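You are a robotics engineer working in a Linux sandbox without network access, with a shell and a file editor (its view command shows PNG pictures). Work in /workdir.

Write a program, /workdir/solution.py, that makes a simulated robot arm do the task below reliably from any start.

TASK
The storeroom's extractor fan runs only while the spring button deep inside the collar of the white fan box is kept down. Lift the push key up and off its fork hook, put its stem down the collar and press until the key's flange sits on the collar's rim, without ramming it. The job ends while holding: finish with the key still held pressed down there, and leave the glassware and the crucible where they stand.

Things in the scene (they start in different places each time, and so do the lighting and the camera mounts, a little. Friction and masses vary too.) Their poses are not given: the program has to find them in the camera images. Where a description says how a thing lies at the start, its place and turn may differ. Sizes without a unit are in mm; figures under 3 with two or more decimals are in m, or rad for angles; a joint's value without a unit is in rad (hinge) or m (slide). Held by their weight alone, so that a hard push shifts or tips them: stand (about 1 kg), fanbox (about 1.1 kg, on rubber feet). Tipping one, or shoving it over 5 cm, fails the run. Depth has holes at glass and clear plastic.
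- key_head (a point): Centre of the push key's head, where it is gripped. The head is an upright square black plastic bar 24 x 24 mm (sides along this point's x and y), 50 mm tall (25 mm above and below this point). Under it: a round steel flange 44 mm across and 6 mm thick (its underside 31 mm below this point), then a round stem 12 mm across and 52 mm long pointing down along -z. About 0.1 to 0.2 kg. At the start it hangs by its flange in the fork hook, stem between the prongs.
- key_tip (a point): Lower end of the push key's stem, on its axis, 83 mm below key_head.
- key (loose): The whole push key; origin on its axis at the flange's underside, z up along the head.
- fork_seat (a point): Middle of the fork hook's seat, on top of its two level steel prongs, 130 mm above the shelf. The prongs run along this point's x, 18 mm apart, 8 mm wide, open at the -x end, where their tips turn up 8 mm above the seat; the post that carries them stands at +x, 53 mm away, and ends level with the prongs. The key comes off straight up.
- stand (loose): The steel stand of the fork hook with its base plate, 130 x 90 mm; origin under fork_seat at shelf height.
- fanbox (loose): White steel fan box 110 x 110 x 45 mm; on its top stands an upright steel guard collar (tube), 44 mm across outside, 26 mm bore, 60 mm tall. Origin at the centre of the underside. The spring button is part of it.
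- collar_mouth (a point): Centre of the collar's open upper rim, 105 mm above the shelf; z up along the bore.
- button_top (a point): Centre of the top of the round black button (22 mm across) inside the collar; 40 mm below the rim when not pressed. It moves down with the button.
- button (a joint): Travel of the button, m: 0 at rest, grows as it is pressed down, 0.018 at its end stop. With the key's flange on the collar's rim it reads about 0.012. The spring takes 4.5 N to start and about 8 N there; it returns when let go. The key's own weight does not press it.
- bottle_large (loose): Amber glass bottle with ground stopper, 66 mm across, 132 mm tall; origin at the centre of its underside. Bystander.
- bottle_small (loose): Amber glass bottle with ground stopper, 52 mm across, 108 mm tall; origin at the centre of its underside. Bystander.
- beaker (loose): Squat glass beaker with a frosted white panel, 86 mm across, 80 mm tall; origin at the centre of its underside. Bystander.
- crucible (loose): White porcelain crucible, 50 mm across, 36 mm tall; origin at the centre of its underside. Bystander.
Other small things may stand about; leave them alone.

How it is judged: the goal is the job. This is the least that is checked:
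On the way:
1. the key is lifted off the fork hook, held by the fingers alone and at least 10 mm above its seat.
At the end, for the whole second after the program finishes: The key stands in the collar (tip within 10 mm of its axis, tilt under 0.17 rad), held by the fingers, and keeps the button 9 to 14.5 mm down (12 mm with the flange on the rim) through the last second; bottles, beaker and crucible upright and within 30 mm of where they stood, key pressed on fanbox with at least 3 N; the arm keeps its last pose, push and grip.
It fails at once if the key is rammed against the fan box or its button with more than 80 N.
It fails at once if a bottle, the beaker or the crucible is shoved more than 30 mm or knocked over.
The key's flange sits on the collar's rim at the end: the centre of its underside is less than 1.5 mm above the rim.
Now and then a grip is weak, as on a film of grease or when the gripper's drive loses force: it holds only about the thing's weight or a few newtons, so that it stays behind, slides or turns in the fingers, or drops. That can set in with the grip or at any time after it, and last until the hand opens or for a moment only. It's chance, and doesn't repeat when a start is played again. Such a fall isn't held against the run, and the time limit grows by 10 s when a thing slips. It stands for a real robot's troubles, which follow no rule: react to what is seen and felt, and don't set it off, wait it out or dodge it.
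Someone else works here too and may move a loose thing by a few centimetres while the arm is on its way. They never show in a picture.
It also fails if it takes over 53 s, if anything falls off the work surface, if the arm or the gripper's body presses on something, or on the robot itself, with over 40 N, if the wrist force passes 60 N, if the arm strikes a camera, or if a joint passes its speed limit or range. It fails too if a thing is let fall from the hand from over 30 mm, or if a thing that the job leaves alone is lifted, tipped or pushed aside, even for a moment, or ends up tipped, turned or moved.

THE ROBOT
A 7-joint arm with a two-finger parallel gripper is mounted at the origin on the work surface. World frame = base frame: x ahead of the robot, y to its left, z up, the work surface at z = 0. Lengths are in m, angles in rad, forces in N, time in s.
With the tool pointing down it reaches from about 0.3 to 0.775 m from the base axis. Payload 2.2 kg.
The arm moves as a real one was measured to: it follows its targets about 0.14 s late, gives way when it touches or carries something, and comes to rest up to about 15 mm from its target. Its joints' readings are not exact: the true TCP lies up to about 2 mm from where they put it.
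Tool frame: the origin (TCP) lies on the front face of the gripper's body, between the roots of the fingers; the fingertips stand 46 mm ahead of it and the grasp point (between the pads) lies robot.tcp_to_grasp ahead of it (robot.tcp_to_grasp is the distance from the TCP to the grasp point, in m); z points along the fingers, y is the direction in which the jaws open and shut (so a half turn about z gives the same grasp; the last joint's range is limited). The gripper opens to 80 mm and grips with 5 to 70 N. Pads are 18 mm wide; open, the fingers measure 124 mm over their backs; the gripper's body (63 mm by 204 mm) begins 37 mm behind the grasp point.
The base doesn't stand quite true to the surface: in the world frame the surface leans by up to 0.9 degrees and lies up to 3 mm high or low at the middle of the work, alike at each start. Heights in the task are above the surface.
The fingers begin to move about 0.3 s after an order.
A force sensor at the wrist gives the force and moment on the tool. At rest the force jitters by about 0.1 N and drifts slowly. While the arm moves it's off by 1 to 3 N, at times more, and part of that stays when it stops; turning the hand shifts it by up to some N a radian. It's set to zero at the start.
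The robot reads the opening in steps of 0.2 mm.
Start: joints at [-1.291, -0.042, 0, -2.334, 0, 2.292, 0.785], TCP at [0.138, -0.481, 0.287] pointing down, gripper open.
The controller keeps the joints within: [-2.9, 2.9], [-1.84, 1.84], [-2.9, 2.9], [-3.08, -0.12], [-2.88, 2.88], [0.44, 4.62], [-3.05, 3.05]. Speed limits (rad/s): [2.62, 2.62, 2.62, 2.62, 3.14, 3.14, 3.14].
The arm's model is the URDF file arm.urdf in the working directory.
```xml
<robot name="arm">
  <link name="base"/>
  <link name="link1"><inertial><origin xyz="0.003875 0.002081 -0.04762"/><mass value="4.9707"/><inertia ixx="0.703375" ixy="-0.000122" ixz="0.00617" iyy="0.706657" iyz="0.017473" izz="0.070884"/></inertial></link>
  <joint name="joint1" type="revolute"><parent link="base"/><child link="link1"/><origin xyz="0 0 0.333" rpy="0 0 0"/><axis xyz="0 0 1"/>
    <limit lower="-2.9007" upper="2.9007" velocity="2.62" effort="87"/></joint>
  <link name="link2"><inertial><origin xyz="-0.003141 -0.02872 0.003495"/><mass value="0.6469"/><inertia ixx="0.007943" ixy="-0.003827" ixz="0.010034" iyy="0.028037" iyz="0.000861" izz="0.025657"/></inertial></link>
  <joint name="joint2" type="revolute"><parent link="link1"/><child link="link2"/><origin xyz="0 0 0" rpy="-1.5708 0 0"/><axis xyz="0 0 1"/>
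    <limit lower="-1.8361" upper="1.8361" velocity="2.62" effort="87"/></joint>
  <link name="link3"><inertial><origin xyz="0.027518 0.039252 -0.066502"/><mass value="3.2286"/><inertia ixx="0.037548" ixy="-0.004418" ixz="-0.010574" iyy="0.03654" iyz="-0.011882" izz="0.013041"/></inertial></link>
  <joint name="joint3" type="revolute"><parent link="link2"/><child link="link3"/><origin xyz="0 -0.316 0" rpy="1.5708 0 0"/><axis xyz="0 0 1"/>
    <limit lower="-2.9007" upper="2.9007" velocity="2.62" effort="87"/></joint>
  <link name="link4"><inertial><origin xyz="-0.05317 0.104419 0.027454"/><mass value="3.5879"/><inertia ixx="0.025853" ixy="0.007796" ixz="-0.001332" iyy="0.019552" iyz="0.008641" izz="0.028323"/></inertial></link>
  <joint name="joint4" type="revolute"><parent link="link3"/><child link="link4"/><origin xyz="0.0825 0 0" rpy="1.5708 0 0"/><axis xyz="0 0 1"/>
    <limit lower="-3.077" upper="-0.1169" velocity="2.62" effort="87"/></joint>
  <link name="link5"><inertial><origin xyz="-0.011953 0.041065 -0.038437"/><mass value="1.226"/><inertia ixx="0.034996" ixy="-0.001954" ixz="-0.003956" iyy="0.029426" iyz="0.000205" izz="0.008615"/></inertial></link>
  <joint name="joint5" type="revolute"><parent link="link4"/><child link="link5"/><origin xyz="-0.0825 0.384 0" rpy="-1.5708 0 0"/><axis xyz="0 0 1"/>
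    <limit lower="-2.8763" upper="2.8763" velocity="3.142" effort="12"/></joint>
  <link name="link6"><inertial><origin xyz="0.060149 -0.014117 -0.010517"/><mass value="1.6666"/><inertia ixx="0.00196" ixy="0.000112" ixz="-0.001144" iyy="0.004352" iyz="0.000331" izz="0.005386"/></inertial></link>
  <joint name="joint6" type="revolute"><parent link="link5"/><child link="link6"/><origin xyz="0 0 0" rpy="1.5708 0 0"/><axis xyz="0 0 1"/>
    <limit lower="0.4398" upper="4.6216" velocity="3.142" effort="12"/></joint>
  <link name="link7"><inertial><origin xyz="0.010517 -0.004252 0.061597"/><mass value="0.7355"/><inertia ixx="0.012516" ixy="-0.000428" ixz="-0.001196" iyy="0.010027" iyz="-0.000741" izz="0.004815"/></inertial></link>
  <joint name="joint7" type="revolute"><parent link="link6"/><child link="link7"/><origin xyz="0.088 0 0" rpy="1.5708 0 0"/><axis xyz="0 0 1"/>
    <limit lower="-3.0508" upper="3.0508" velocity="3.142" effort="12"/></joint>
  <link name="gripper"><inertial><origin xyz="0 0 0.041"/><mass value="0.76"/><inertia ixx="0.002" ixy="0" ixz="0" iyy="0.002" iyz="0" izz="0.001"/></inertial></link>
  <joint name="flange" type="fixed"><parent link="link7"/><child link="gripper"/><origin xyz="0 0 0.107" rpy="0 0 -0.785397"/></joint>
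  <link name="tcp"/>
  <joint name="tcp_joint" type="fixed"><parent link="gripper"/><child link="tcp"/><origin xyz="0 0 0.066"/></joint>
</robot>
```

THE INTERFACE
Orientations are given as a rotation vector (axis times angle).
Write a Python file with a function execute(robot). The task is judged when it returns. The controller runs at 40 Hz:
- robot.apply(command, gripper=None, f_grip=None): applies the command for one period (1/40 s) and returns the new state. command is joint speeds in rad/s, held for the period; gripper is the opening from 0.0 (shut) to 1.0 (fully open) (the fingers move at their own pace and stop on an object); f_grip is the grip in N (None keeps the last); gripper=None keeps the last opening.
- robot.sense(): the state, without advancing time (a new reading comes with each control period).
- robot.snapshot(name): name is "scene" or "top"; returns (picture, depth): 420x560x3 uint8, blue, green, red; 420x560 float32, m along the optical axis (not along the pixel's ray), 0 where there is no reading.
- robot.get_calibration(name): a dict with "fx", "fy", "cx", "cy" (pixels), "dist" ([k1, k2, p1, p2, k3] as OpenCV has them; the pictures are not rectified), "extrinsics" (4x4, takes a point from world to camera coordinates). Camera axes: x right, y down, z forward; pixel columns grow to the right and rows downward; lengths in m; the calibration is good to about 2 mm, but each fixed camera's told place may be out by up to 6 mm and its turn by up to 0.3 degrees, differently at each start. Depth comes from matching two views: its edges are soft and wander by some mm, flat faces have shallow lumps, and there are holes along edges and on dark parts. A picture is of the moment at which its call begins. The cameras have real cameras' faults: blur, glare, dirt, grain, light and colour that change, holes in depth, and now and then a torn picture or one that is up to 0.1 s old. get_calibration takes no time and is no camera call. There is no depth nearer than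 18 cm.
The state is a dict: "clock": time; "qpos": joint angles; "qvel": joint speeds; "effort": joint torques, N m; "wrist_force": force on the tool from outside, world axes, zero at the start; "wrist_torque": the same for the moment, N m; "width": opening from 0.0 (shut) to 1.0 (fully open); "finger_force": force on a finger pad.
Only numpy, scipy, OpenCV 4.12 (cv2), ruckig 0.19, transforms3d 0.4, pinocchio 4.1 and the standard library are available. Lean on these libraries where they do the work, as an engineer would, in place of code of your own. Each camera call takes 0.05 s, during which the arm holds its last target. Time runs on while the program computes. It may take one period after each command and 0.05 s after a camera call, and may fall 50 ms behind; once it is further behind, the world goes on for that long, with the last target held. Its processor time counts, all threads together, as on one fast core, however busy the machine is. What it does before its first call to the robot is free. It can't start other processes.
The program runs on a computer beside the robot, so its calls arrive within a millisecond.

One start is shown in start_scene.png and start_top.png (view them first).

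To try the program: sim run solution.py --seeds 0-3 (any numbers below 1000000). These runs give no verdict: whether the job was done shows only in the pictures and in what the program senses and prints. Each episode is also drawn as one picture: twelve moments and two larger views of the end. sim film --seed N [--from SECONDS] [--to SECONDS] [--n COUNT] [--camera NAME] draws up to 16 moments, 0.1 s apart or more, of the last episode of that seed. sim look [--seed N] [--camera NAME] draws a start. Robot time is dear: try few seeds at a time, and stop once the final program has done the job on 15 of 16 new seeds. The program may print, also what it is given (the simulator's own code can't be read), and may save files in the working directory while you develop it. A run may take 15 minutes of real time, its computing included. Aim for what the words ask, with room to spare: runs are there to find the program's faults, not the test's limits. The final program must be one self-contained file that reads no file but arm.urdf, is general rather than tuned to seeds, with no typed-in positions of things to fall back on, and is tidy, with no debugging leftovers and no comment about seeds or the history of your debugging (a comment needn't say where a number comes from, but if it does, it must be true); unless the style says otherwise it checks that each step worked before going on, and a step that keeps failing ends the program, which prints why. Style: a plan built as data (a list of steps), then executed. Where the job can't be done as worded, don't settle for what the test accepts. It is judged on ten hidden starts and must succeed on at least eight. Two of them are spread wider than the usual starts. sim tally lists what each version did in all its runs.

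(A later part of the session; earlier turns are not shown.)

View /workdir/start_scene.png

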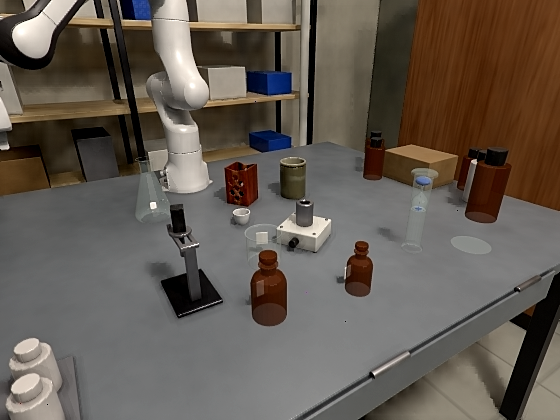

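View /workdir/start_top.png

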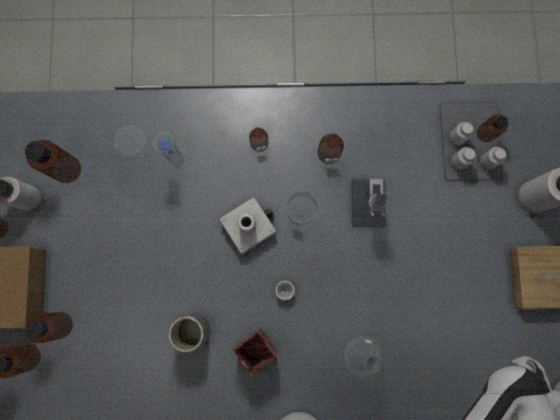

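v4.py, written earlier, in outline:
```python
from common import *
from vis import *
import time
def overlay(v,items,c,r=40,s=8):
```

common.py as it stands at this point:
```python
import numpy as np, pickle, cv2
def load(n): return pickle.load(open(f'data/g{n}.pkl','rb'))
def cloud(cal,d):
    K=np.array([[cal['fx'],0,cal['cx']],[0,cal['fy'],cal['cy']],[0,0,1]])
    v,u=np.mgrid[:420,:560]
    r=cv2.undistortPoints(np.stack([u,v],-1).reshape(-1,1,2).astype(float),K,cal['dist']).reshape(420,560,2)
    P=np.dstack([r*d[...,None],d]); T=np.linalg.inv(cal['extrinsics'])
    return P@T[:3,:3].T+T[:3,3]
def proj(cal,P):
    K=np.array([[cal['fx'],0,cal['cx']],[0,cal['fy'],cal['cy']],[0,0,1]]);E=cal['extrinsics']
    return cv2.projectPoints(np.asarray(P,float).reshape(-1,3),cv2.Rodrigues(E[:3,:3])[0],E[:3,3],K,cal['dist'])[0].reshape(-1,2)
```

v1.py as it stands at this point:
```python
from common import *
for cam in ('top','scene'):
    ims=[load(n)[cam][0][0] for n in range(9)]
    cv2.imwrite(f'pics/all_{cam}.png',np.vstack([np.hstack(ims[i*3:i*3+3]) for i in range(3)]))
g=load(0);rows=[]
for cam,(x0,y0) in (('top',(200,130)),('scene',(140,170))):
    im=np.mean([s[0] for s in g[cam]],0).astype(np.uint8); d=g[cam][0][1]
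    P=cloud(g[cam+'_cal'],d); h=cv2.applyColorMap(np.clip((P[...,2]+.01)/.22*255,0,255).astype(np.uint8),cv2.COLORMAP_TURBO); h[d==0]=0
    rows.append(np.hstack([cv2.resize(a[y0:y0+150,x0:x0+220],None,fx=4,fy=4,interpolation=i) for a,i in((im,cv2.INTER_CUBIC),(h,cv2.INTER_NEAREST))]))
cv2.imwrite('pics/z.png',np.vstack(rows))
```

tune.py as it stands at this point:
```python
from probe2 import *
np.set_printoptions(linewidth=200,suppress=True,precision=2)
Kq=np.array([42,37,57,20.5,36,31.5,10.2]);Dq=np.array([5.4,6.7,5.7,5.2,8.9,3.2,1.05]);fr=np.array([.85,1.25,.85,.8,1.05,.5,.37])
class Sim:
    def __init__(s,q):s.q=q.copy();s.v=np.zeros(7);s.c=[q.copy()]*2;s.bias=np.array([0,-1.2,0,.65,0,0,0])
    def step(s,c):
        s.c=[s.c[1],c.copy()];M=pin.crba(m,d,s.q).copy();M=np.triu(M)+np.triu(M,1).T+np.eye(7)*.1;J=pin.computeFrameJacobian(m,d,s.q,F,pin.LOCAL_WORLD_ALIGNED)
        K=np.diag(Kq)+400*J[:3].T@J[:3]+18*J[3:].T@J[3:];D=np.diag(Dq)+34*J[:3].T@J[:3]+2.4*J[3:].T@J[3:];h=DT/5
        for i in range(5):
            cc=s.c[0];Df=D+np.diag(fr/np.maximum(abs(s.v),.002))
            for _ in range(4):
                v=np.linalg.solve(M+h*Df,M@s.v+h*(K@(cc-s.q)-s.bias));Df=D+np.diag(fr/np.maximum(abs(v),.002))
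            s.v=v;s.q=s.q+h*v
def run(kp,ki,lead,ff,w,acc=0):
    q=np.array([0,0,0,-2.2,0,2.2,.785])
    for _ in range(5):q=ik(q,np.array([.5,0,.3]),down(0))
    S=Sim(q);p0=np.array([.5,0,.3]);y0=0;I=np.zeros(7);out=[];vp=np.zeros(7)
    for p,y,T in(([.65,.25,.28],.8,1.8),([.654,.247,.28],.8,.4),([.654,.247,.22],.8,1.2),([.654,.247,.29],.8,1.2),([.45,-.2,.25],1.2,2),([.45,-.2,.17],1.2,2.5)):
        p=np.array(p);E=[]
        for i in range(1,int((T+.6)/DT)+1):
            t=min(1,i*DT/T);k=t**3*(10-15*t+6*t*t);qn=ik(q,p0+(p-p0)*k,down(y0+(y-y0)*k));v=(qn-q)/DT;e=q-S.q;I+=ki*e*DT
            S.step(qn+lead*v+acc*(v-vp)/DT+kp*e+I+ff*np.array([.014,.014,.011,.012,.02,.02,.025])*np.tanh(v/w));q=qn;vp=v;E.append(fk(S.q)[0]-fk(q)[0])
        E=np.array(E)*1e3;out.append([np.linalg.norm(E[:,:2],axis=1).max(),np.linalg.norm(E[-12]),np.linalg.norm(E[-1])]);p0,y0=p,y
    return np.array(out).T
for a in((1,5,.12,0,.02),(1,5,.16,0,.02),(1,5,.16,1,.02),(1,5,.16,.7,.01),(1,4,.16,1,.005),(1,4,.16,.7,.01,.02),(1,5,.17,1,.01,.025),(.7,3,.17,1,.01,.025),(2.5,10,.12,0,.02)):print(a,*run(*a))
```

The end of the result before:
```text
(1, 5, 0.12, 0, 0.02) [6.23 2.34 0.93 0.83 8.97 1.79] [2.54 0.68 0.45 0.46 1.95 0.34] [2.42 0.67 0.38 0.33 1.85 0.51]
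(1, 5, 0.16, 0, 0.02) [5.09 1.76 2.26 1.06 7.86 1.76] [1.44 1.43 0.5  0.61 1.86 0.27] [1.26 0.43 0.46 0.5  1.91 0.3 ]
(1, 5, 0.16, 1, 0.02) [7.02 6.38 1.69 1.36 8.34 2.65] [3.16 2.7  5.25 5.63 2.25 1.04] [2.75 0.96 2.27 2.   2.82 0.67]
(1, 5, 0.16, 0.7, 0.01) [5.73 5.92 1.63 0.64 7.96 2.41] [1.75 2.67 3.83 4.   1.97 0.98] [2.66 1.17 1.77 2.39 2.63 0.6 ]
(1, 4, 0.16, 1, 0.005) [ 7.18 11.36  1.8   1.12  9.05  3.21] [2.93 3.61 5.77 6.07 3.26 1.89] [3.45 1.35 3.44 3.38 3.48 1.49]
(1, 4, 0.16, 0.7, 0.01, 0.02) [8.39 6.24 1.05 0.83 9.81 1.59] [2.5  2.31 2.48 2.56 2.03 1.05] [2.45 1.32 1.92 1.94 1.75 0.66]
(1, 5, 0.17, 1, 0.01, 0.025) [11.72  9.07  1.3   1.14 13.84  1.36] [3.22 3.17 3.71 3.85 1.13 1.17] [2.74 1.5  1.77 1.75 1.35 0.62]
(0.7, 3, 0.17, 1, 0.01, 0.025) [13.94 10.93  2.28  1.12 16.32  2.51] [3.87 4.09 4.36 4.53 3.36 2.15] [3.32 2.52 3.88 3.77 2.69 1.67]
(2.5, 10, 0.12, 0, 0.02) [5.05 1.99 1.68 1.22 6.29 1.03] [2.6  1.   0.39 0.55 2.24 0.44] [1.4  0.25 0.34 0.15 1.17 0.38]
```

```bash
cd /workdir; sed -i 's/def run(kp,ki,lead,ff,w,acc=0)/def run(kp,ki,lead,ff,w,acc=0,a=0,b=1)/; s/I+=ki\*e\*DT/I+=(ki*e+a*np.tanh(e\/b))*DT/; $d' tune.py; cat >> tune.py <<'E'
for a in((1,5,.14,0,1,0,0,1),(1,4,.14,0,1,0,.02,.001),(1,4,.14,0,1,0,.04,.002),(1,3,.14,0,1,0,.04,.001),(1,3,.14,0,1,0,.06,.003)):print(a,*run(*a))
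E
python3 tune.py; cat > v8.py <<'E'
from v4 import *
R=[]
for n in (4,6):
    g=load(n);r=[]
    for c in('top','scene'):
        v=View(Camera(g[c+'_cal']),g[c][:3]);level(v);P=v.cloud();h=cv2.applyColorMap(np.clip((np.nan_to_num(P[...,2])+.01)/.26*255,0,255).astype(np.uint8),cv2.COLORMAP_TURBO);h[np.isnan(v.depth)]=0;r.append(cv2.resize(h,None,fx=1.5,fy=1.5,interpolation=0))
    R.append(np.hstack(r))
cv2.imwrite('pics/z.png',np.vstack(R))
E
python3 v8.py
```

View /workdir/pics/z.png

```text
(1, 5, 0.14, 0, 1, 0, 0, 1) [5.62 1.67 1.17 0.95 7.81 1.55] [1.82 1.01 0.4  0.21 1.71 0.23] [1.71 0.91 0.4  0.2  1.7  0.41]
(1, 4, 0.14, 0, 1, 0, 0.02, 0.001) [5.28 1.97 1.91 0.89 7.58 1.67] [1.87 1.54 0.15 0.52 0.64 0.68] [2.23 1.42 0.14 0.53 0.71 0.55]
(1, 4, 0.14, 0, 1, 0, 0.04, 0.002) [6.67 3.07 1.58 1.21 7.32 2.08] [2.11 3.63 1.18 1.25 1.   1.32] [1.53 0.73 0.94 1.49 0.65 0.88]
(1, 3, 0.14, 0, 1, 0, 0.04, 0.001) [6.88 3.48 1.84 2.4  5.43 1.58] [3.35 3.62 1.44 0.48 0.57 1.58] [3.06 2.91 1.74 0.42 0.76 1.45]
(1, 3, 0.14, 0, 1, 0, 0.06, 0.003) [7.9  4.13 1.69 1.89 7.35 2.41] [1.02 4.02 1.67 1.27 2.58 1.19] [2.3  2.23 0.91 0.33 2.75 1.04]
```

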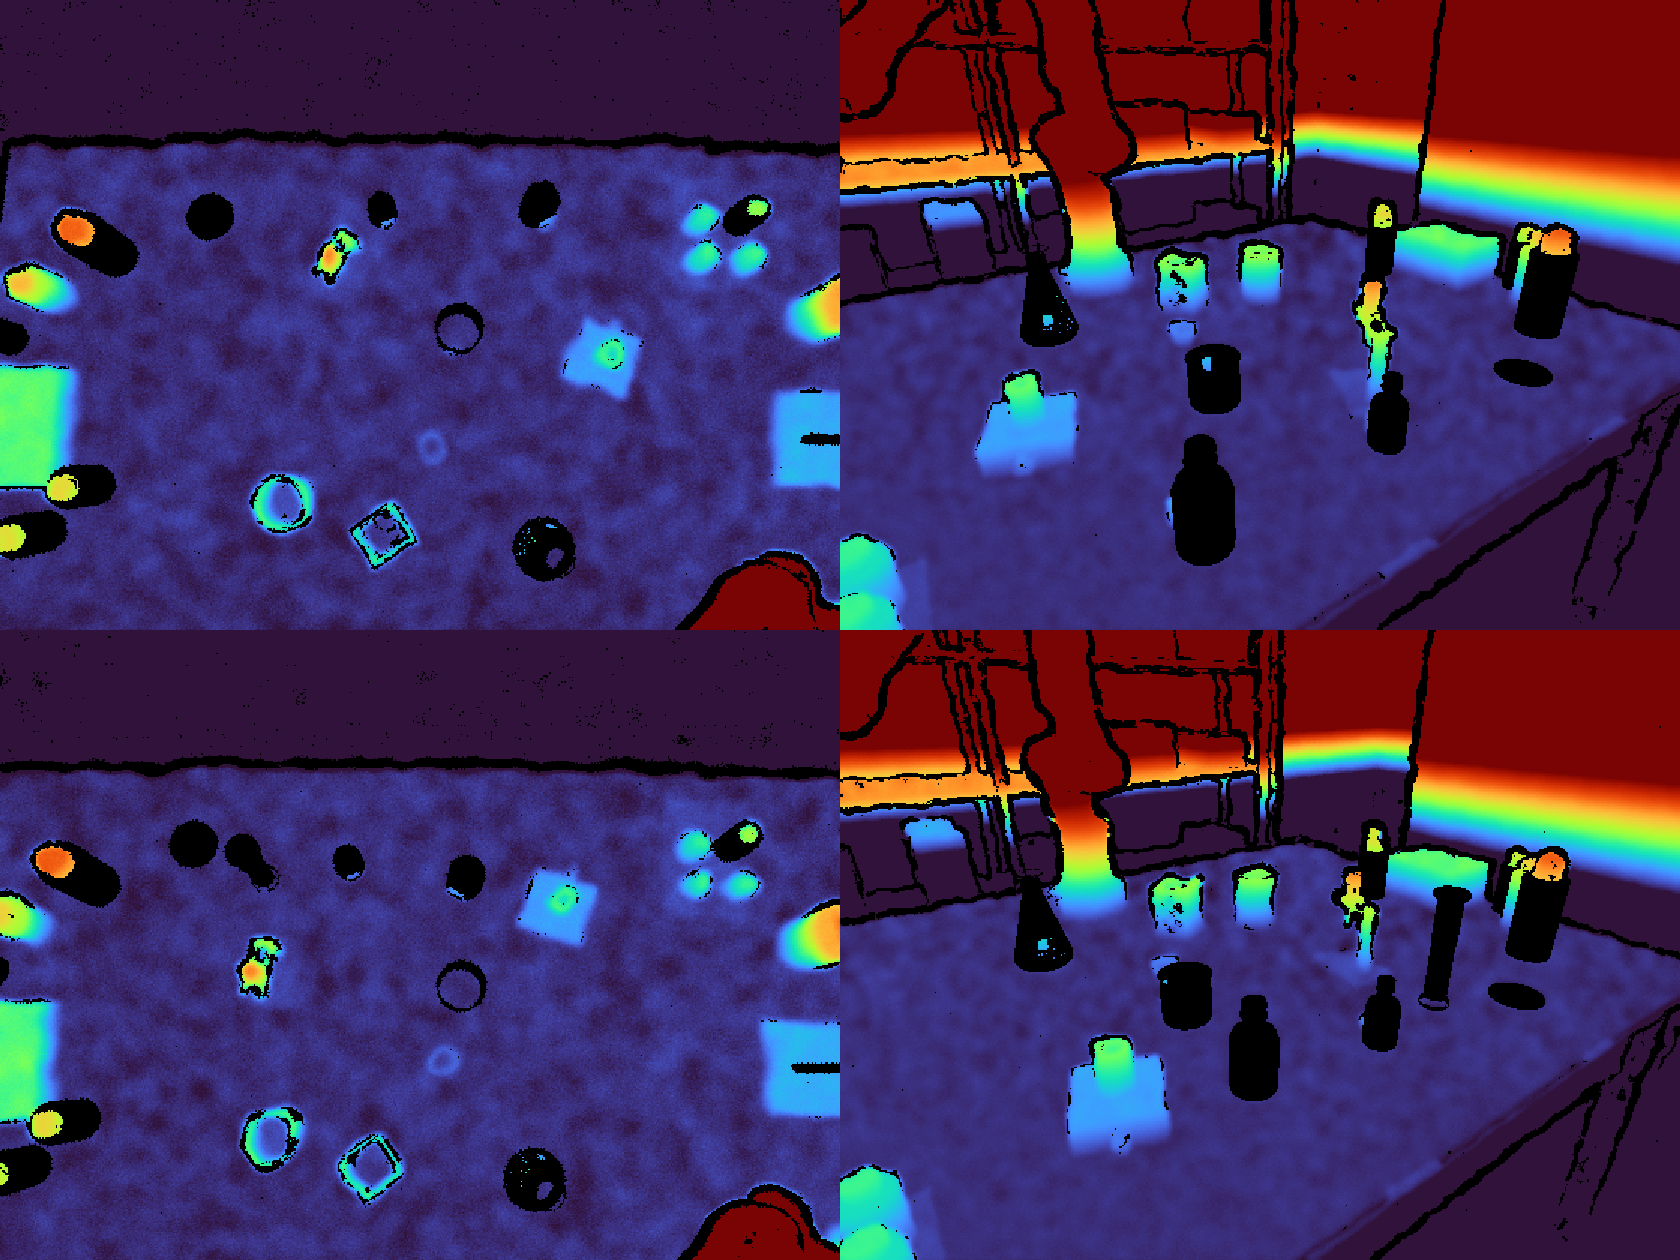

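```bash
cd /workdir; cat > solution.py <<'E'
"""Take the push key off its fork hook and hold it pressed into the fan box's collar.

Things are located by laying the edges of their known shapes over the pictures. Poses
are kept in the shelf frame (z = 0 on the work surface, x and y as the top camera has
them), which is tied to the arm by watching the round cap on its wrist. The job itself
is the list PLAN at the end of the file.
"""
import itertools
from collections import Counter, deque, namedtuple

import cv2
import numpy as np
import pinocchio as pin
import ruckig

cv2.setNumThreads(1)

PERIOD = 1 / 40
X, Y, Z = np.eye(3)

SEAT_HEIGHT = 0.130
RIM_HEIGHT = 0.105
CASE_HEIGHT = 0.045
STEM_LENGTH = 0.052
HEAD_WIDTH = 0.024
FULL_OPENING = 0.080

GRIP_HEIGHT = 0.028         # of the pads' centre above the flange's underside
CARRY_HEIGHT = 0.230        # of the flange's underside above the shelf
CLEAR_HEIGHT = 0.310        # of the TCP while the empty hand travels
GRIP_FORCE = 60.0
PRESS_FORCE = 20.0          # the spring takes 8 N of it, the rim the rest
TOUCH_FORCE = 6.0
MOVED = 0.006               # a thing seen this far from its place has been moved


class StepFailed(Exception):
    """A step's check did not hold."""


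class KeyLost(StepFailed):
    """The key is no longer properly in the hand."""


def require(condition, reason, failure=StepFailed):
    if not condition:
        raise failure(reason)


# ---------------------------------------------------------------------------- geometry

def placed(position, yaw=0.0):
    return pin.SE3(pin.exp3(yaw * Z), np.array(position, float))


def turned(axis, angle):
    return pin.SE3(pin.exp3(angle * axis), np.zeros(3))


def shifted(pose, offset):
    return pin.SE3(pose.rotation, pose.translation + offset)


def at_height(pose, height):
    return shifted(pose, (height - pose.translation[2]) * Z)


def transform(pose, points):
    return points @ pose.rotation.T + pose.translation


def distance(a, b):
    return np.linalg.norm(a.translation - b.translation)


def difference(goal, pose):
    """The shift and the rotation vector, in world axes, that take pose to goal."""
    return np.r_[goal.translation - pose.translation, pin.log3(goal.rotation @ pose.rotation.T)]


def ticks(reach, step):
    count = round(reach / step)
    return np.arange(-count, count + 1) * step


def line_samples(start, end, step):
    length = np.linalg.norm(end - start)
    count = max(1, round(length / step))
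    share = (np.arange(count)[:, None] + 0.5) / count
    return start + share * (end - start), np.tile((end - start) / length, (count, 1))


def circle_samples(radius, z, step):
    angle = np.linspace(0, 2 * np.pi, round(2 * np.pi * radius / step), endpoint=False)
    cos, sin, zero = np.cos(angle), np.sin(angle), np.zeros_like(angle)
    return np.c_[radius * cos, radius * sin, zero + z], np.c_[-sin, cos, zero]


class Block:
    """A cuboid, given by its ranges in mm along the axes of its part's frame."""

    def __init__(self, x, y, z):
        self.lo, self.hi = np.array([x, y, z]).T / 1000

    def edges(self, eye, step):
        """Points on the edges and the edges' directions there."""
        for axis in range(3):
            others = [a for a in range(3) if a != axis]
            for corner in itertools.product((self.lo, self.hi), repeat=2):
                start, end = self.lo.copy(), self.hi.copy()
                for other, bound in zip(others, corner):
                    start[other] = end[other] = bound[other]
                yield line_samples(start, end, step)

    def contains(self, points, margin):
        return np.all((points > self.lo - margin) & (points < self.hi + margin), axis=-1)

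    def filling(self, step):
        spans = [np.linspace(a, b, int((b - a) / step) + 2) for a, b in zip(self.lo, self.hi)]
        return np.array(list(itertools.product(*spans)))


class Tube:
    """A cylinder round the z axis of its part's frame, given in mm."""

    def __init__(self, diameter, z, bore=0):
        self.radius, self.bore = diameter / 2000, bore / 2000
        self.lo, self.hi = np.array(z) / 1000

    def edges(self, eye, step):
        """Points on the rims and on the sides as seen from eye, and their directions."""
        yield circle_samples(self.radius, self.lo, step)
        yield circle_samples(self.radius, self.hi, step)
        if self.bore:
            yield circle_samples(self.bore, self.hi, step / 2)
        side = np.array([-eye[1], eye[0]]) * self.radius / np.hypot(*eye[:2])
        for xy in (side, -side):
            yield line_samples(np.r_[xy, self.lo], np.r_[xy, self.hi], step)

    def contains(self, points, margin):
        z = points[..., 2]
        return ((np.hypot(points[..., 0], points[..., 1]) < self.radius + margin)
                & (z > self.lo - margin) & (z < self.hi + margin))


# Origins: the key's at the flange's underside, the stand's at the fork's seat, the fan
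# box's at the collar's mouth, the hand's at the TCP.
HEAD, FLANGE, STEM = Block((-12, 12), (-12, 12), (6, 56)), Tube(44, (0, 6)), Tube(12, (-52, 0))
KEY = [HEAD, FLANGE, STEM]
STAND = [Block((-33, 46), (9, 17), (-5, 0)), Block((-33, 46), (-17, -9), (-5, 0)),
         Block((46, 61), (-17, 17), (-5, 0)), Block((46, 59), (-9, 9), (-122, -5)),
         Block((-45, 85), (-45, 45), (-130, -122))]
FANBOX = [Tube(44, (-60, 0), bore=26), Block((-55, 55), (-55, 55), (-102, -60))]
HAND_BODY = np.vstack([Block((-32, 32), (-102, 102), (-66, 0)).filling(0.012),
                       Block((-50, 50), (-50, 50), (-250, -66)).filling(0.02)])
WRIST_CAP = [Tube(65, (-0.01, 0))]
CAP_ON_LINK6 = placed([0.088, 0.078, 0]) * turned(Z, -0.13) * turned(X, -np.pi / 2)


# ------------------------------------------------------------------------------ vision

class Camera:
    """A fixed camera. Its pose is in the shelf frame once it has been levelled."""

    def __init__(self, robot, name):
        told = robot.get_calibration(name)
        self.robot, self.name = robot, name
        self.focal = np.array([told["fx"], told["fy"]])
        self.centre = np.array([told["cx"], told["cy"]])
        self.dist = np.asarray(told["dist"], float)
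        self.pose = pin.SE3(np.array(told["extrinsics"], float)).inverse()
        matrix = np.array([[told["fx"], 0, told["cx"]], [0, told["fy"], told["cy"]], [0, 0, 1]])
        pixels = np.dstack(np.meshgrid(np.arange(560.0), np.arange(420.0)))
        rays = cv2.undistortPoints(pixels.reshape(-1, 1, 2), matrix, self.dist)
        self.rays = np.dstack([rays.reshape(pixels.shape), np.ones(pixels.shape[:2])])

    def project(self, points):
        x, y, z = transform(self.pose.inverse(), points.reshape(-1, 3)).T
        x, y = x / z, y / z
        k1, k2, p1, p2, k3 = self.dist
        r2 = x * x + y * y
        radial = 1 + r2 * (k1 + r2 * (k2 + r2 * k3))
        bent = np.c_[x * radial + 2 * p1 * x * y + p2 * (r2 + 2 * x * x),
                     y * radial + 2 * p2 * x * y + p1 * (r2 + 2 * y * y)]
        pixels = bent * self.focal + self.centre
        return pixels.reshape(points.shape[:-1] + (2,)).astype(np.float32)

    def look(self):
        return View(self, [self.robot.snapshot(self.name) for _ in range(3)])


class View:
    """Three frames of one camera, merged so that a single faulty one does no harm."""

    def __init__(self, camera, frames):
        self.camera = camera
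        a, b, c = (picture.mean(axis=2, dtype=np.float32) for picture, _ in frames)
        self.grey = np.maximum(np.minimum(a, b), np.minimum(np.maximum(a, b), c))
        soft = np.sqrt(cv2.GaussianBlur(self.grey, (0, 0), 0.6) + 8)
        self.gradient = np.dstack([cv2.Scharr(soft, cv2.CV_32F, dx, 1 - dx, scale=1 / 32)
                                   for dx in (1, 0)])
        depths = np.array([depth for _, depth in frames])
        count = np.count_nonzero(depths, axis=0)
        mean = depths.sum(axis=0) / np.maximum(count, 1)
        self.depth = np.where(count >= 2, mean, np.nan).astype(np.float32)

    def cloud(self):
        return transform(self.camera.pose, self.camera.rays * self.depth[..., None])

    def level(self):
        """Put the camera's z = 0 on the work surface; returns the surface as it was seen."""
        points = self.cloud()[::2, ::2]
        points = points[within_reach(points) & (np.abs(points[..., 2]) < 0.03)]
        require(len(points) > 1000, f"the {self.camera.name} camera does not see the shelf")
        design = np.c_[points[:, :2], np.ones(len(points))]
        flat = np.ones(len(points), bool)
        for tolerance in (0.012, 0.007, 0.005, 0.005):
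            plane = np.linalg.lstsq(design[flat], points[flat, 2], rcond=None)[0]
            flat = np.abs(points[:, 2] - design @ plane) < tolerance
        surface = pin.SE3(pin.exp3(np.array([plane[1], -plane[0], 0])), plane[2] * Z)
        self.camera.pose = surface.inverse() * self.camera.pose
        return surface

    def outline(self, shapes, pose, hidden_by=()):
        """Points and directions, in the part's frame, of the edges the camera can see."""
        eye = pose.actInv(self.camera.pose.translation)
        edges = [edge for shape in shapes for edge in shape.edges(eye, 0.004)]
        points, tangents = map(np.vstack, zip(*edges))
        sight = (eye - points) / np.linalg.norm(eye - points, axis=1, keepdims=True)
        trail = points[:, None] + sight[:, None] * np.geomspace(0.001, 0.16, 40)[:, None]
        seen = np.linalg.norm(np.cross(sight, tangents), axis=1) > 0.25
        for shape in (*shapes, *hidden_by):
            seen &= ~shape.contains(trail, -0.0001).any(axis=1)
        return points[seen], tangents[seen]

    def match(self, outline, pose, shifts):
        """How well the picture's edges follow the outline, for each shift of the pose."""
        points = transform(pose, outline[0])
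        ahead = points + 0.001 * outline[1] @ pose.rotation.T
        along = self.camera.project(ahead) - self.camera.project(points)
        tx, ty = (along / np.linalg.norm(along, axis=1, keepdims=True)).T
        pixels = self.camera.project(points + shifts[:, None])
        gx, gy = cv2.split(cv2.remap(self.gradient, pixels, None, cv2.INTER_LINEAR))
        across, lengthwise = np.abs(gy * tx - gx * ty), np.abs(gx * tx + gy * ty)
        return (np.sqrt(across + 0.05) - 0.7 * np.sqrt(lengthwise + 0.05)).mean(axis=1)

    def sees_past(self, points, margin):
        """Whether the depth shows free space within margin of each point; glass is solid."""
        holes = cv2.morphologyEx(np.isnan(self.depth).astype(np.uint8), cv2.MORPH_OPEN,
                                 np.ones((2, 2), np.uint8))
        depth = np.where(holes, 0, np.nan_to_num(self.depth, nan=9)).astype(np.float32)
        ranges = transform(self.camera.pose.inverse(), points)[..., 2]
        size = 2 * round(margin * self.camera.focal[0] / ranges.mean()) + 1
        nearest = cv2.erode(depth, cv2.getStructuringElement(cv2.MORPH_ELLIPSE, (size, size)))
        seen = cv2.remap(nearest, self.camera.project(points), None, cv2.INTER_NEAREST,
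                         borderMode=cv2.BORDER_REPLICATE)
        return seen > ranges + margin


Fit = namedtuple("Fit", "pose score")
GOOD_SCORE = 0.3


def fit(views, shapes, pose, reach, turn=0.0, slide=(X, Y), spin=Z, hidden_by=()):
    """Search, coarse to fine, for the pose at which the shapes' edges lie on the pictures'.

    The part slides up to reach along its own axes slide, and turns up to turn about spin.
    """
    step, turn_step = min(0.003, reach / 2), 0.12
    while True:
        grid = np.array(list(itertools.product(ticks(reach, step), repeat=len(slide))))
        shifts = grid @ np.array(slide) @ pose.rotation.T
        found = []
        for angle in ticks(turn, turn_step):
            trial = pose * turned(spin, angle)
            scores = np.mean([view.match(view.outline(shapes, trial, hidden_by), trial, shifts)
                              for view in views], axis=0)
            found.append(Fit(shifted(trial, shifts[scores.argmax()]), scores.max()))
        best = max(found, key=lambda f: f.score)
        if step < 0.0005:
            return best
        pose, reach, step = best.pose, step, step / 3
        turn, turn_step = min(turn, turn_step / 3), turn_step / 3


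def best_of(fits, name):
    best = max(fits, key=lambda f: f.score, default=None)
    require(best is not None and best.score > GOOD_SCORE, f"the {name} is not to be seen")
    return best.pose


def within_reach(points):
    radius = np.hypot(points[..., 0], points[..., 1])
    return (radius > 0.25) & (radius < 0.85) & (points[..., 0] > 0.15)


def blobs(cloud, mask, least):
    """The points of each patch of the mask that has at least so many pixels."""
    joined = cv2.dilate(mask.astype(np.uint8), np.ones((5, 5), np.uint8))
    count, labels = cv2.connectedComponents(joined)
    points, labels = cloud[mask], labels[mask]
    return [points[labels == n] for n in range(1, count) if np.sum(labels == n) >= least]


def footprint(points):
    """Centre, length, width and heading of the smallest rectangle round the points."""
    centre, size, degrees = cv2.minAreaRect(points[:, :2].astype(np.float32))
    heading = np.radians(degrees) + (np.pi / 2 if size[1] > size[0] else 0)
    return np.array(centre), max(size), min(size), heading


def find_fanbox(top, cloud):
    """The fan box is a square patch at the case's height, with the collar on its middle."""
    fits = []
    lid = within_reach(cloud) & (np.abs(cloud[..., 2] - CASE_HEIGHT) < 0.008)
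    lid = cv2.morphologyEx(lid.astype(np.uint8), cv2.MORPH_OPEN, np.ones((3, 3), np.uint8)) > 0
    for points in blobs(cloud, lid, 300):
        centre, length, width, heading = footprint(points)
        if 0.07 < width and length < 0.17:
            fits.append(fit([top], FANBOX, placed([*centre, RIM_HEIGHT], heading), 0.018, 0.36))
    return best_of(fits, "fan box")


def find_stand(top, cloud, fanbox):
    """The fork is a small oblong patch at the seat's height or above, either way round."""
    fits = []
    high = within_reach(cloud) & (cloud[..., 2] > 0.095)
    for points in blobs(cloud, high, 30):
        centre, length, width, heading = footprint(points)
        apart = np.linalg.norm(centre - fanbox.translation[:2]) > 0.06
        if apart and length < 0.14 and width < 0.075 and 0.11 < points[:, 2].max() < 0.22:
            for yaw in (heading, heading + np.pi):
                guess = placed([*centre, SEAT_HEIGHT], yaw) * placed(-0.014 * X)
                fits.append(fit([top], STAND, guess, 0.024, 0.36, hidden_by=KEY))
    return best_of(fits, "stand")


def stands_above(views, origin, low, high):
    """Whether the depth shows something narrow between two heights above a pose."""
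    column = Tube(50, (low * 1000, high * 1000))
    return sum(column.contains(transform(origin.inverse(), view.cloud()), 0).sum()
               for view in views) > 25


# --------------------------------------------------------------------------------- arm

class Arm:
    """Moves the hand to poses in the shelf frame, with feedback against joint friction."""

    LAG, GAIN, INTEGRAL_GAIN = 0.14, 0.9, 5.0
    LOWER = np.array([-2.9, -1.84, -2.9, -3.08, -2.88, 0.44, -3.05]) + 0.1
    UPPER = np.array([2.9, 1.84, 2.9, -0.12, 2.88, 4.62, 3.05]) - 0.1
    TOP_SPEED = 2.0

    def __init__(self, robot):
        self.robot = robot
        self.model = pin.buildModelFromUrdf("arm.urdf")
        self.data = self.model.createData()
        self.tcp = self.model.getFrameId("tcp")
        self.state = robot.sense()
        self.home = np.array(self.state["qpos"])
        self.reference, self.target = self.home.copy(), self.home.copy()
        self.integral = np.zeros(7)
        self.shelf = pin.SE3.Identity()
        self.forces = deque([np.zeros(3)], maxlen=4)
        self.tare = np.zeros(3)
        self.holding = False

    def forward(self, joints):
        pin.framesForwardKinematics(self.model, self.data, joints)
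        return self.data.oMf[self.tcp].copy()

    def jacobian(self, joints):
        return pin.computeFrameJacobian(self.model, self.data, joints, self.tcp,
                                        pin.LOCAL_WORLD_ALIGNED)

    def solve(self, pose, joints, rounds=60):
        """Joint angles near the given ones for a hand pose, or None if there are none."""
        goal = self.shelf * pose
        for _ in range(rounds):
            error = difference(goal, self.forward(joints))
            if np.linalg.norm(error) < 1e-5:
                return joints
            jacobian = self.jacobian(joints)
            step = jacobian.T @ np.linalg.solve(jacobian @ jacobian.T + 1e-4 * np.eye(6), error)
            step *= min(1, 0.3 / np.abs(step).max())
            joints = np.clip(joints + step, self.LOWER, self.UPPER)
        return None

    def posture(self, pose):
        """Joint angles for a hand pose, with the elbow up and facing it."""
        seed = self.home.copy()
        seed[0] = np.arctan2(pose.translation[1], pose.translation[0])
        seed[6] += seed[0] - np.arctan2(-pose.rotation[0, 1], pose.rotation[1, 1]) + np.pi
        seed[6] = (seed[6] + np.pi) % (2 * np.pi) - np.pi
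        return self.solve(pose, seed)

    @property
    def pose(self):
        return self.shelf.inverse() * self.forward(self.state["qpos"])

    @property
    def goal(self):
        return self.shelf.inverse() * self.forward(self.reference)

    @property
    def cap_pose(self):
        self.forward(self.state["qpos"])
        return self.shelf.inverse() * self.data.oMi[6] * CAP_ON_LINK6

    @property
    def opening(self):
        return self.state["width"] * FULL_OPENING

    @property
    def push(self):
        """Upward force on the hand since the last tare."""
        return np.mean(self.forces, axis=0)[2] - self.tare[2]

    def zero_force(self):
        self.tare = np.mean(self.forces, axis=0)

    def tick(self, reference, opening=None, yielding=False, integrate=True):
        """Follow the reference for one period; a yielding arm is a plain spring along z."""
        error = difference(self.forward(self.reference), self.forward(self.state["qpos"]))
        if yielding:
            error[2] = 0
        error = np.linalg.lstsq(self.jacobian(self.reference), error, rcond=0.02)[0]
        if integrate:
            self.integral = np.clip(self.integral + self.INTEGRAL_GAIN * PERIOD * error, -0.1, 0.1)
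        lead = self.LAG * (reference - self.reference) / PERIOD
        wanted = reference + lead + self.GAIN * error + self.integral
        wanted = np.clip(wanted, self.LOWER - 0.07, self.UPPER + 0.07)
        speed = np.clip((wanted - self.target) / PERIOD, -self.TOP_SPEED, self.TOP_SPEED)
        self.reference, self.target = reference, self.target + speed * PERIOD
        gripper = None if opening is None else opening / FULL_OPENING
        self.state = self.robot.apply(speed, gripper, GRIP_FORCE)
        self.forces.append(np.array(self.state["wrist_force"]))

    def check_hold(self):
        require(not self.holding or self.opening > 0.7 * HEAD_WIDTH,
                "the key slipped out of the fingers", KeyLost)

    def wait(self, seconds, **how):
        for _ in range(round(seconds / PERIOD)):
            self.tick(self.reference, **how)

    def settle(self, tolerance=0.001, seconds=1.0):
        for _ in range(round(seconds / PERIOD)):
            self.tick(self.reference)
            self.check_hold()
            still = np.abs(self.state["qvel"]).max() < 0.015
            if still and distance(self.pose, self.goal) < tolerance:
                return
        require(distance(self.pose, self.goal) < 0.01, "the arm does not reach its goal")

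    @staticmethod
    def progress(speed, acceleration):
        """Shares of a path, one per period, from rest to rest."""
        request, path = ruckig.InputParameter(1), ruckig.Trajectory(1)
        request.current_position, request.target_position = [0.0], [1.0]
        request.max_velocity, request.max_acceleration = [speed], [acceleration]
        request.max_jerk = [4 * acceleration]
        ruckig.Ruckig(1).calculate(request, path)
        times = np.arange(1, np.ceil(path.duration / PERIOD) + 1) * PERIOD
        return [path.at_time(min(t, path.duration))[0][0] for t in times]

    def swing(self, joints):
        """Travel in joint space, above everything on the shelf."""
        start = self.reference
        span = max(np.abs((joints - start) * [1, 1, 1, 1, 0.7, 0.7, 0.7]).max(), 0.001)
        for share in self.progress(1.0 / span, 1.8 / span):
            self.tick(start + share * (joints - start))
        self.check_hold()

    def line(self, pose, speed=0.2, guarded=False):
        """Move straight to a pose. A guarded move backs off and returns False on a touch."""
        start = self.goal
        change = difference(pose, start)
        span = max(np.linalg.norm(change[:3]), 0.2 * np.linalg.norm(change[3:]), 0.001)
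        for share in self.progress(speed / span, 0.5 / span):
            between = pin.SE3(pin.exp3(share * change[3:]) @ start.rotation,
                              start.translation + share * change[:3])
            joints = self.solve(between, self.reference)
            require(joints is not None, "the move leaves the arm's reach")
            self.tick(joints)
            if guarded and self.push > TOUCH_FORCE:
                self.reference = np.array(self.state["qpos"])
                self.line(start)
                return False
        self.check_hold()
        return True

    def rise(self, height):
        if self.goal.translation[2] < height - 0.005:
            self.line(at_height(self.goal, height))

    def set_fingers(self, opening, **how):
        """Order an opening and wait until the fingers have come to rest."""
        widths = deque(maxlen=5)
        for count in range(round(2.5 / PERIOD)):
            self.tick(self.reference, opening, **how)
            widths.append(self.opening)
            if count * PERIOD > 0.55 and np.ptp(widths) < 0.0003:
                return

    def press(self, force, lowest, seconds=6.0):
        """Sink the springy arm until it rests against force; returns whether it did."""
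        heights = deque(maxlen=round(0.5 / PERIOD))
        for _ in range(round(seconds / PERIOD)):
            speed = np.clip(0.003 * (force - self.push), -0.03, 0.03)
            joints = self.solve(shifted(self.goal, -speed * PERIOD * Z), self.reference)
            if joints is None or self.pose.translation[2] < lowest:
                break
            self.tick(joints, yielding=True, integrate=self.push < force / 2)
            self.check_hold()
            heights.append(self.pose.translation[2])
            at_rest = len(heights) == heights.maxlen and np.ptp(heights) < 0.0004
            if at_rest and abs(self.push - force) < 2:
                return True
        return False

    def ease_off(self):
        """Take the push off after a press."""
        goal = at_height(self.goal, self.pose.translation[2])
        start, joints = self.reference, self.solve(goal, self.reference)
        for share in self.progress(2.0, 6.0):
            self.tick(start + share * (joints - start), yielding=True, integrate=False)


# --------------------------------------------------------------------------------- job

class Job:
    """What is known of the scene, and the steps that the plan strings together."""

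    def __init__(self, robot):
        self.arm = Arm(robot)
        self.top, self.scene = Camera(robot, "top"), Camera(robot, "scene")
        self.tcp_to_grasp = robot.tcp_to_grasp
        self.levelled = False
        self.views = []             # both cameras, with the arm out of the way
        self.stand = self.fanbox = self.key = None
        self.stand_aside = self.fanbox_aside = None     # as the scene camera fits them
        self.grip = None            # the key's pose in the hand's frame
        self.seated = None          # the key's pose with its flange on the rim
        self.misses = 0

    # Looking

    def clear_view(self):
        arm = self.arm
        if np.abs(arm.reference - arm.home).max() > 0.01:
            if not arm.holding:
                arm.set_fingers(0.06)
            arm.rise(CLEAR_HEIGHT)
            aside = placed([*arm.forward(arm.home).translation[:2], CLEAR_HEIGHT])
            arm.swing(arm.posture(aside * turned(Z, -1.0) * turned(X, np.pi)))
            arm.settle(0.01)

    def survey(self):
        top, scene = self.views = [self.top.look(), self.scene.look()]
        if not self.levelled:
            self.arm.shelf = pin.SE3.Interpolate(top.level(), scene.level(), 0.5)
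            self.levelled = True
        cloud = top.cloud()
        self.fanbox = find_fanbox(top, cloud)
        self.stand = find_stand(top, cloud, self.fanbox)
        fanbox = best_of([fit([scene], FANBOX, self.fanbox, 0.024)], "fan box, from the side,")
        stand = best_of([fit([scene], STAND, self.stand, 0.024, hidden_by=KEY)],
                        "stand, from the side,")
        offsets = [self.fanbox.translation - fanbox.translation,
                   self.stand.translation - stand.translation]
        require(np.linalg.norm(offsets[0] - offsets[1]) < 0.012, "the two cameras disagree")
        offset = np.mean(offsets, axis=0)
        self.scene.pose = shifted(self.scene.pose, offset)
        self.fanbox_aside, self.stand_aside = shifted(fanbox, offset), shifted(stand, offset)

    def find_key(self):
        require(stands_above(self.views, self.stand, 0.025, 0.07), "the key is not on its hook")
        self.key = best_of([fit(self.views[:1], KEY, self.stand, 0.012, np.pi / 4)], "key")

    def tie_to_wrist(self):
        """Correct the shelf frame by where the top camera sees the cap on the wrist."""
        view = self.top.look()
        cap = self.arm.cap_pose
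        level = tuple(cap.rotation.T @ axis for axis in (X, Y))
        seen = best_of([fit([view], WRIST_CAP, cap, 0.018, slide=level)], "wrist's cap")
        self.arm.shelf = self.arm.shelf * placed(cap.translation - seen.translation)

    def check_in_place(self, view, name, shapes, pose, hidden_by=()):
        seen = fit([view], shapes, pose, 0.03, hidden_by=hidden_by)
        require(seen.score > GOOD_SCORE and distance(seen.pose, pose) < MOVED,
                f"the {name} has been moved")

    def see_key_in_hand(self, view, offset):
        """The key's pose; between the pads it can only slide and turn in their plane."""
        expected = shifted(self.arm.pose * self.grip, offset)
        seen = fit([view], [FLANGE, STEM], expected, 0.024, 0.36, slide=(X, Z), spin=Y,
                   hidden_by=[HEAD])
        require(seen.score > GOOD_SCORE, "the key is not to be seen in the hand")
        return shifted(seen.pose, -offset)

    # Choosing

    def choose(self, hands, costs):
        """Index of the cheapest hand pose that is in reach and clear of everything seen."""
        bodies = np.array([transform(hand, HAND_BODY) for hand in hands])
        costs = np.array(costs, float)
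        for margin, penalty in ((0.02, 1.0), (0.006, 100.0)):
            free = np.any([view.sees_past(bodies, margin) for view in self.views], axis=0)
            costs += penalty * ~free.all(axis=1)
        for index in np.argsort(costs):
            raised = at_height(hands[index], CLEAR_HEIGHT)
            reachable = all(self.arm.posture(p) is not None for p in (hands[index], raised))
            if costs[index] < 100 and reachable:
                return index
        raise StepFailed("there is no room for the hand")

    def viewing_cost(self, hand):
        """Least when the scene camera looks along the jaws and the wrist is untwisted."""
        sight = self.scene.pose.translation - hand.translation
        sideways = abs(sight[:2] @ hand.rotation[:2, 0]) / np.linalg.norm(sight[:2])
        return sideways ** 2 + 0.3 * (1 - hand.rotation[0, 0])

    # Taking the key

    def reach_over_key(self):
        arm = self.arm
        self.grip = placed((self.tcp_to_grasp + GRIP_HEIGHT) * Z) * turned(X, np.pi)
        keys = [self.key * turned(Z, n * np.pi / 2) for n in range(4)]
        hands = [key * self.grip.inverse() for key in keys]
        index = self.choose(hands, [self.viewing_cost(hand) for hand in hands])
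        self.key, hand = keys[index], hands[index]
        arm.tick(arm.reference, 0.06)
        arm.swing(arm.posture(shifted(hand, 0.085 * Z)))
        arm.settle(0.004)

    def lower_round_key(self):
        arm = self.arm
        hand = self.key * self.grip.inverse()
        arm.line(shifted(hand, 0.055 * Z))
        arm.settle()
        self.check_in_place(self.scene.look(), "stand", STAND, self.stand_aside, KEY)
        arm.zero_force()
        require(arm.line(hand, 0.06, guarded=True), "the hand met something above the key")
        arm.settle(0.0007)
        self.check_in_place(self.scene.look(), "stand", STAND, self.stand_aside, KEY)

    def grip_key(self):
        arm = self.arm
        arm.set_fingers(0.0)
        require(abs(arm.opening - HEAD_WIDTH) < 0.003,
                f"the fingers closed to {arm.opening * 1000:.0f} mm, not on the key's head")
        arm.holding = True

    def unhook_key(self):
        """Lift a little, the stem still in the fork, and see that the key has come along."""
        arm = self.arm
        start = arm.goal
        arm.line(shifted(start, 0.022 * Z), 0.06)
        arm.settle(0.003)
        offset = self.stand_aside.translation - self.stand.translation
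        key = self.see_key_in_hand(self.scene.look(), offset)
        if key.translation[2] < (arm.pose * self.grip).translation[2] - 0.008:
            arm.line(shifted(arm.goal, (self.key.translation[2] - key.translation[2]) * Z), 0.06)
            raise KeyLost("the key slid in the fingers")

    # Pressing it in

    def carry_key(self):
        arm = self.arm
        arm.rise(CARRY_HEIGHT - (arm.goal * self.grip).translation[2] + arm.goal.translation[2])
        keys = [placed(self.fanbox.translation, yaw) for yaw in ticks(np.pi, np.pi / 12)[1:]]
        hands = [key * self.grip.inverse() for key in keys]
        self.seated = keys[self.choose(hands, [self.viewing_cost(hand) for hand in hands])]
        arm.swing(arm.posture(at_height(self.seated, CARRY_HEIGHT) * self.grip.inverse()))

    def hand_over_rim(self, gap):
        """The hand's pose with the key upright on the collar's axis, its flange gap high."""
        return shifted(self.seated, gap * Z) * self.grip.inverse()

    def hover_over_collar(self):
        self.arm.line(self.hand_over_rim(STEM_LENGTH + 0.04))
        self.arm.settle(0.003)

    def aim_key(self):
        """Measure how the key sits in the hand, against the collar in the same picture."""
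        arm = self.arm
        for _ in range(3):
            view = self.scene.look()
            self.check_in_place(view, "fan box", FANBOX, self.fanbox_aside)
            key = self.see_key_in_hand(view, self.fanbox_aside.translation - self.fanbox.translation)
            change = difference(key, arm.pose * self.grip)
            self.grip = arm.pose.inverse() * key
            arm.line(self.hand_over_rim(STEM_LENGTH + 0.02))
            arm.settle()
            if np.linalg.norm(change[:3]) < 0.006 and np.linalg.norm(change[3:]) < 0.06:
                return
        raise StepFailed("the key keeps shifting in the fingers")

    def insert_stem(self):
        """After a miss, try to either side along the jaws, where the cameras judge worst."""
        arm = self.arm
        aside = (0, 0.006, -0.006)[self.misses % 3] * self.seated.rotation[:, 1]
        if self.misses:
            arm.line(shifted(self.hand_over_rim(STEM_LENGTH + 0.02), aside))
            arm.settle()
        arm.zero_force()
        if not arm.line(shifted(self.hand_over_rim(0.028), aside), 0.03, guarded=True):
            self.misses += 1
            raise StepFailed("the stem met the rim")

    def press_key(self):
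        arm = self.arm
        seated = self.hand_over_rim(0).translation[2]
        pressed = arm.press(PRESS_FORCE, seated - 0.045)
        gap = arm.pose.translation[2] - seated
        if pressed and gap < -0.005:
            print("The key slid up to the palm: gripping it afresh while it is held down.")
            arm.set_fingers(HEAD_WIDTH + 0.016, yielding=True, integrate=False)
            arm.set_fingers(0.0, yielding=True, integrate=False)
            pressed = arm.press(PRESS_FORCE, seated - 0.045)
        if not pressed or gap > 0.004:
            arm.ease_off()
            raise StepFailed(f"the flange did not seat ({gap * 1000:.0f} mm above the rim)")
        print(f"Holding the key down with {arm.push:.0f} N, {gap * 1000:+.1f} mm from the "
              "height at which the cameras put the rim.")


# A step that fails sends the program back to the step named in retry_from.
Step = namedtuple("Step", "name action retry_from tries", defaults=[3])

PLAN = [
    Step("clear the view", Job.clear_view, "clear the view"),
    Step("survey", Job.survey, "survey"),
    Step("find the key", Job.find_key, "survey"),
    Step("reach over the key", Job.reach_over_key, "clear the view"),
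    Step("calibrate at the key", Job.tie_to_wrist, "calibrate at the key"),
    Step("lower round the key", Job.lower_round_key, "clear the view"),
    Step("grip", Job.grip_key, "clear the view"),
    Step("unhook", Job.unhook_key, "unhook"),
    Step("carry", Job.carry_key, "carry"),
    Step("hover over the collar", Job.hover_over_collar, "hover over the collar"),
    Step("calibrate at the collar", Job.tie_to_wrist, "calibrate at the collar"),
    Step("aim", Job.aim_key, "aim"),
    Step("insert", Job.insert_stem, "aim", tries=4),
    Step("press", Job.press_key, "hover over the collar"),
]


def execute(robot):
    job = Job(robot)
    names = [step.name for step in PLAN]
    failures = Counter()
    index = 0
    while index < len(PLAN):
        step = PLAN[index]
        try:
            step.action(job)
            index += 1
        except StepFailed as failure:
            print(f"{robot.sense()['clock']:.1f} s, {step.name}: {failure}")
            failures[step.name] += 1
            if failures[step.name] >= step.tries:
                print(f"Stopping: '{step.name}' failed {step.tries} times.")
                return
            if isinstance(failure, KeyLost):
                job.arm.holding = False
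            index = names.index(PLAN[0].name if isinstance(failure, KeyLost) else step.retry_from)
E
cat > off.py <<'E'
from common import load
import solution as S, numpy as np, time, pinocchio as pin
np.set_printoptions(suppress=True,precision=3,linewidth=200)
class R:
    tcp_to_grasp=.0374
    def __init__(s,g):s.g=g;s.i=0
    def sense(s):return s.g['state']
    def get_calibration(s,n):return s.g[n+'_cal']
    def snapshot(s,n):s.i+=1;return s.g[n][s.i%5]
_b=S.best_of
def bo(f,n):print('   ',n,np.array([x.score for x in f]),end='');return _b(f,n)
S.best_of=bo
Y=lambda p:round(pin.rpy.matrixToRpy(p.rotation)[2],2)
if __name__=='__main__':
  for n in range(10):
    g=load(n);t=time.time();j=S.Job(R(g));t1=time.time();j.survey();j.find_key();t2=time.time()
    j.arm.tick=lambda *a:None;j.arm.settle=lambda *a:None;j.arm.swing=lambda q:print('\n   q',q,end='');j.reach_over_key();j.arm.rise=lambda h:None;j.carry_key();t3=time.time()
    j.check_in_place(j.views[1],'s',S.STAND,j.stand_aside,S.KEY)
    print('\n',n,j.stand.translation,Y(j.stand),Y(j.key),j.fanbox.translation,Y(j.seated),(j.key.translation-j.stand.translation)*1e3,(j.stand_aside.translation-j.stand.translation)*1e3,np.array([t1-t,t2-t1,t3-t2,time.time()-t3]))
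E
OMP_NUM_THREADS=1 python3 off.py
```

```text
    fan box [0.777 0.186]    stand [0.388 0.445]    fan box, from the side, [0.816]    stand, from the side, [0.776]    key [0.356]
Traceback (most recent call last):
  File "/workdir/off.py", line 17, in <module>
    j.arm.tick=lambda *a:None;j.arm.settle=lambda *a:None;j.arm.swing=lambda q:print('\n   q',q,end='');j.reach_over_key();j.arm.rise=lambda h:None;j.carry_key();t3=time.time()
                                                                                                        ~~~~~~~~~~~~~~~~^^
  File "/workdir/solution.py", line 632, in reach_over_key
    index = self.choose(hands, [self.viewing_cost(hand) for hand in hands])
  File "/workdir/solution.py", line 617, in choose
    raise StepFailed("there is no room for the hand")
solution.StepFailed: there is no room for the hand
```

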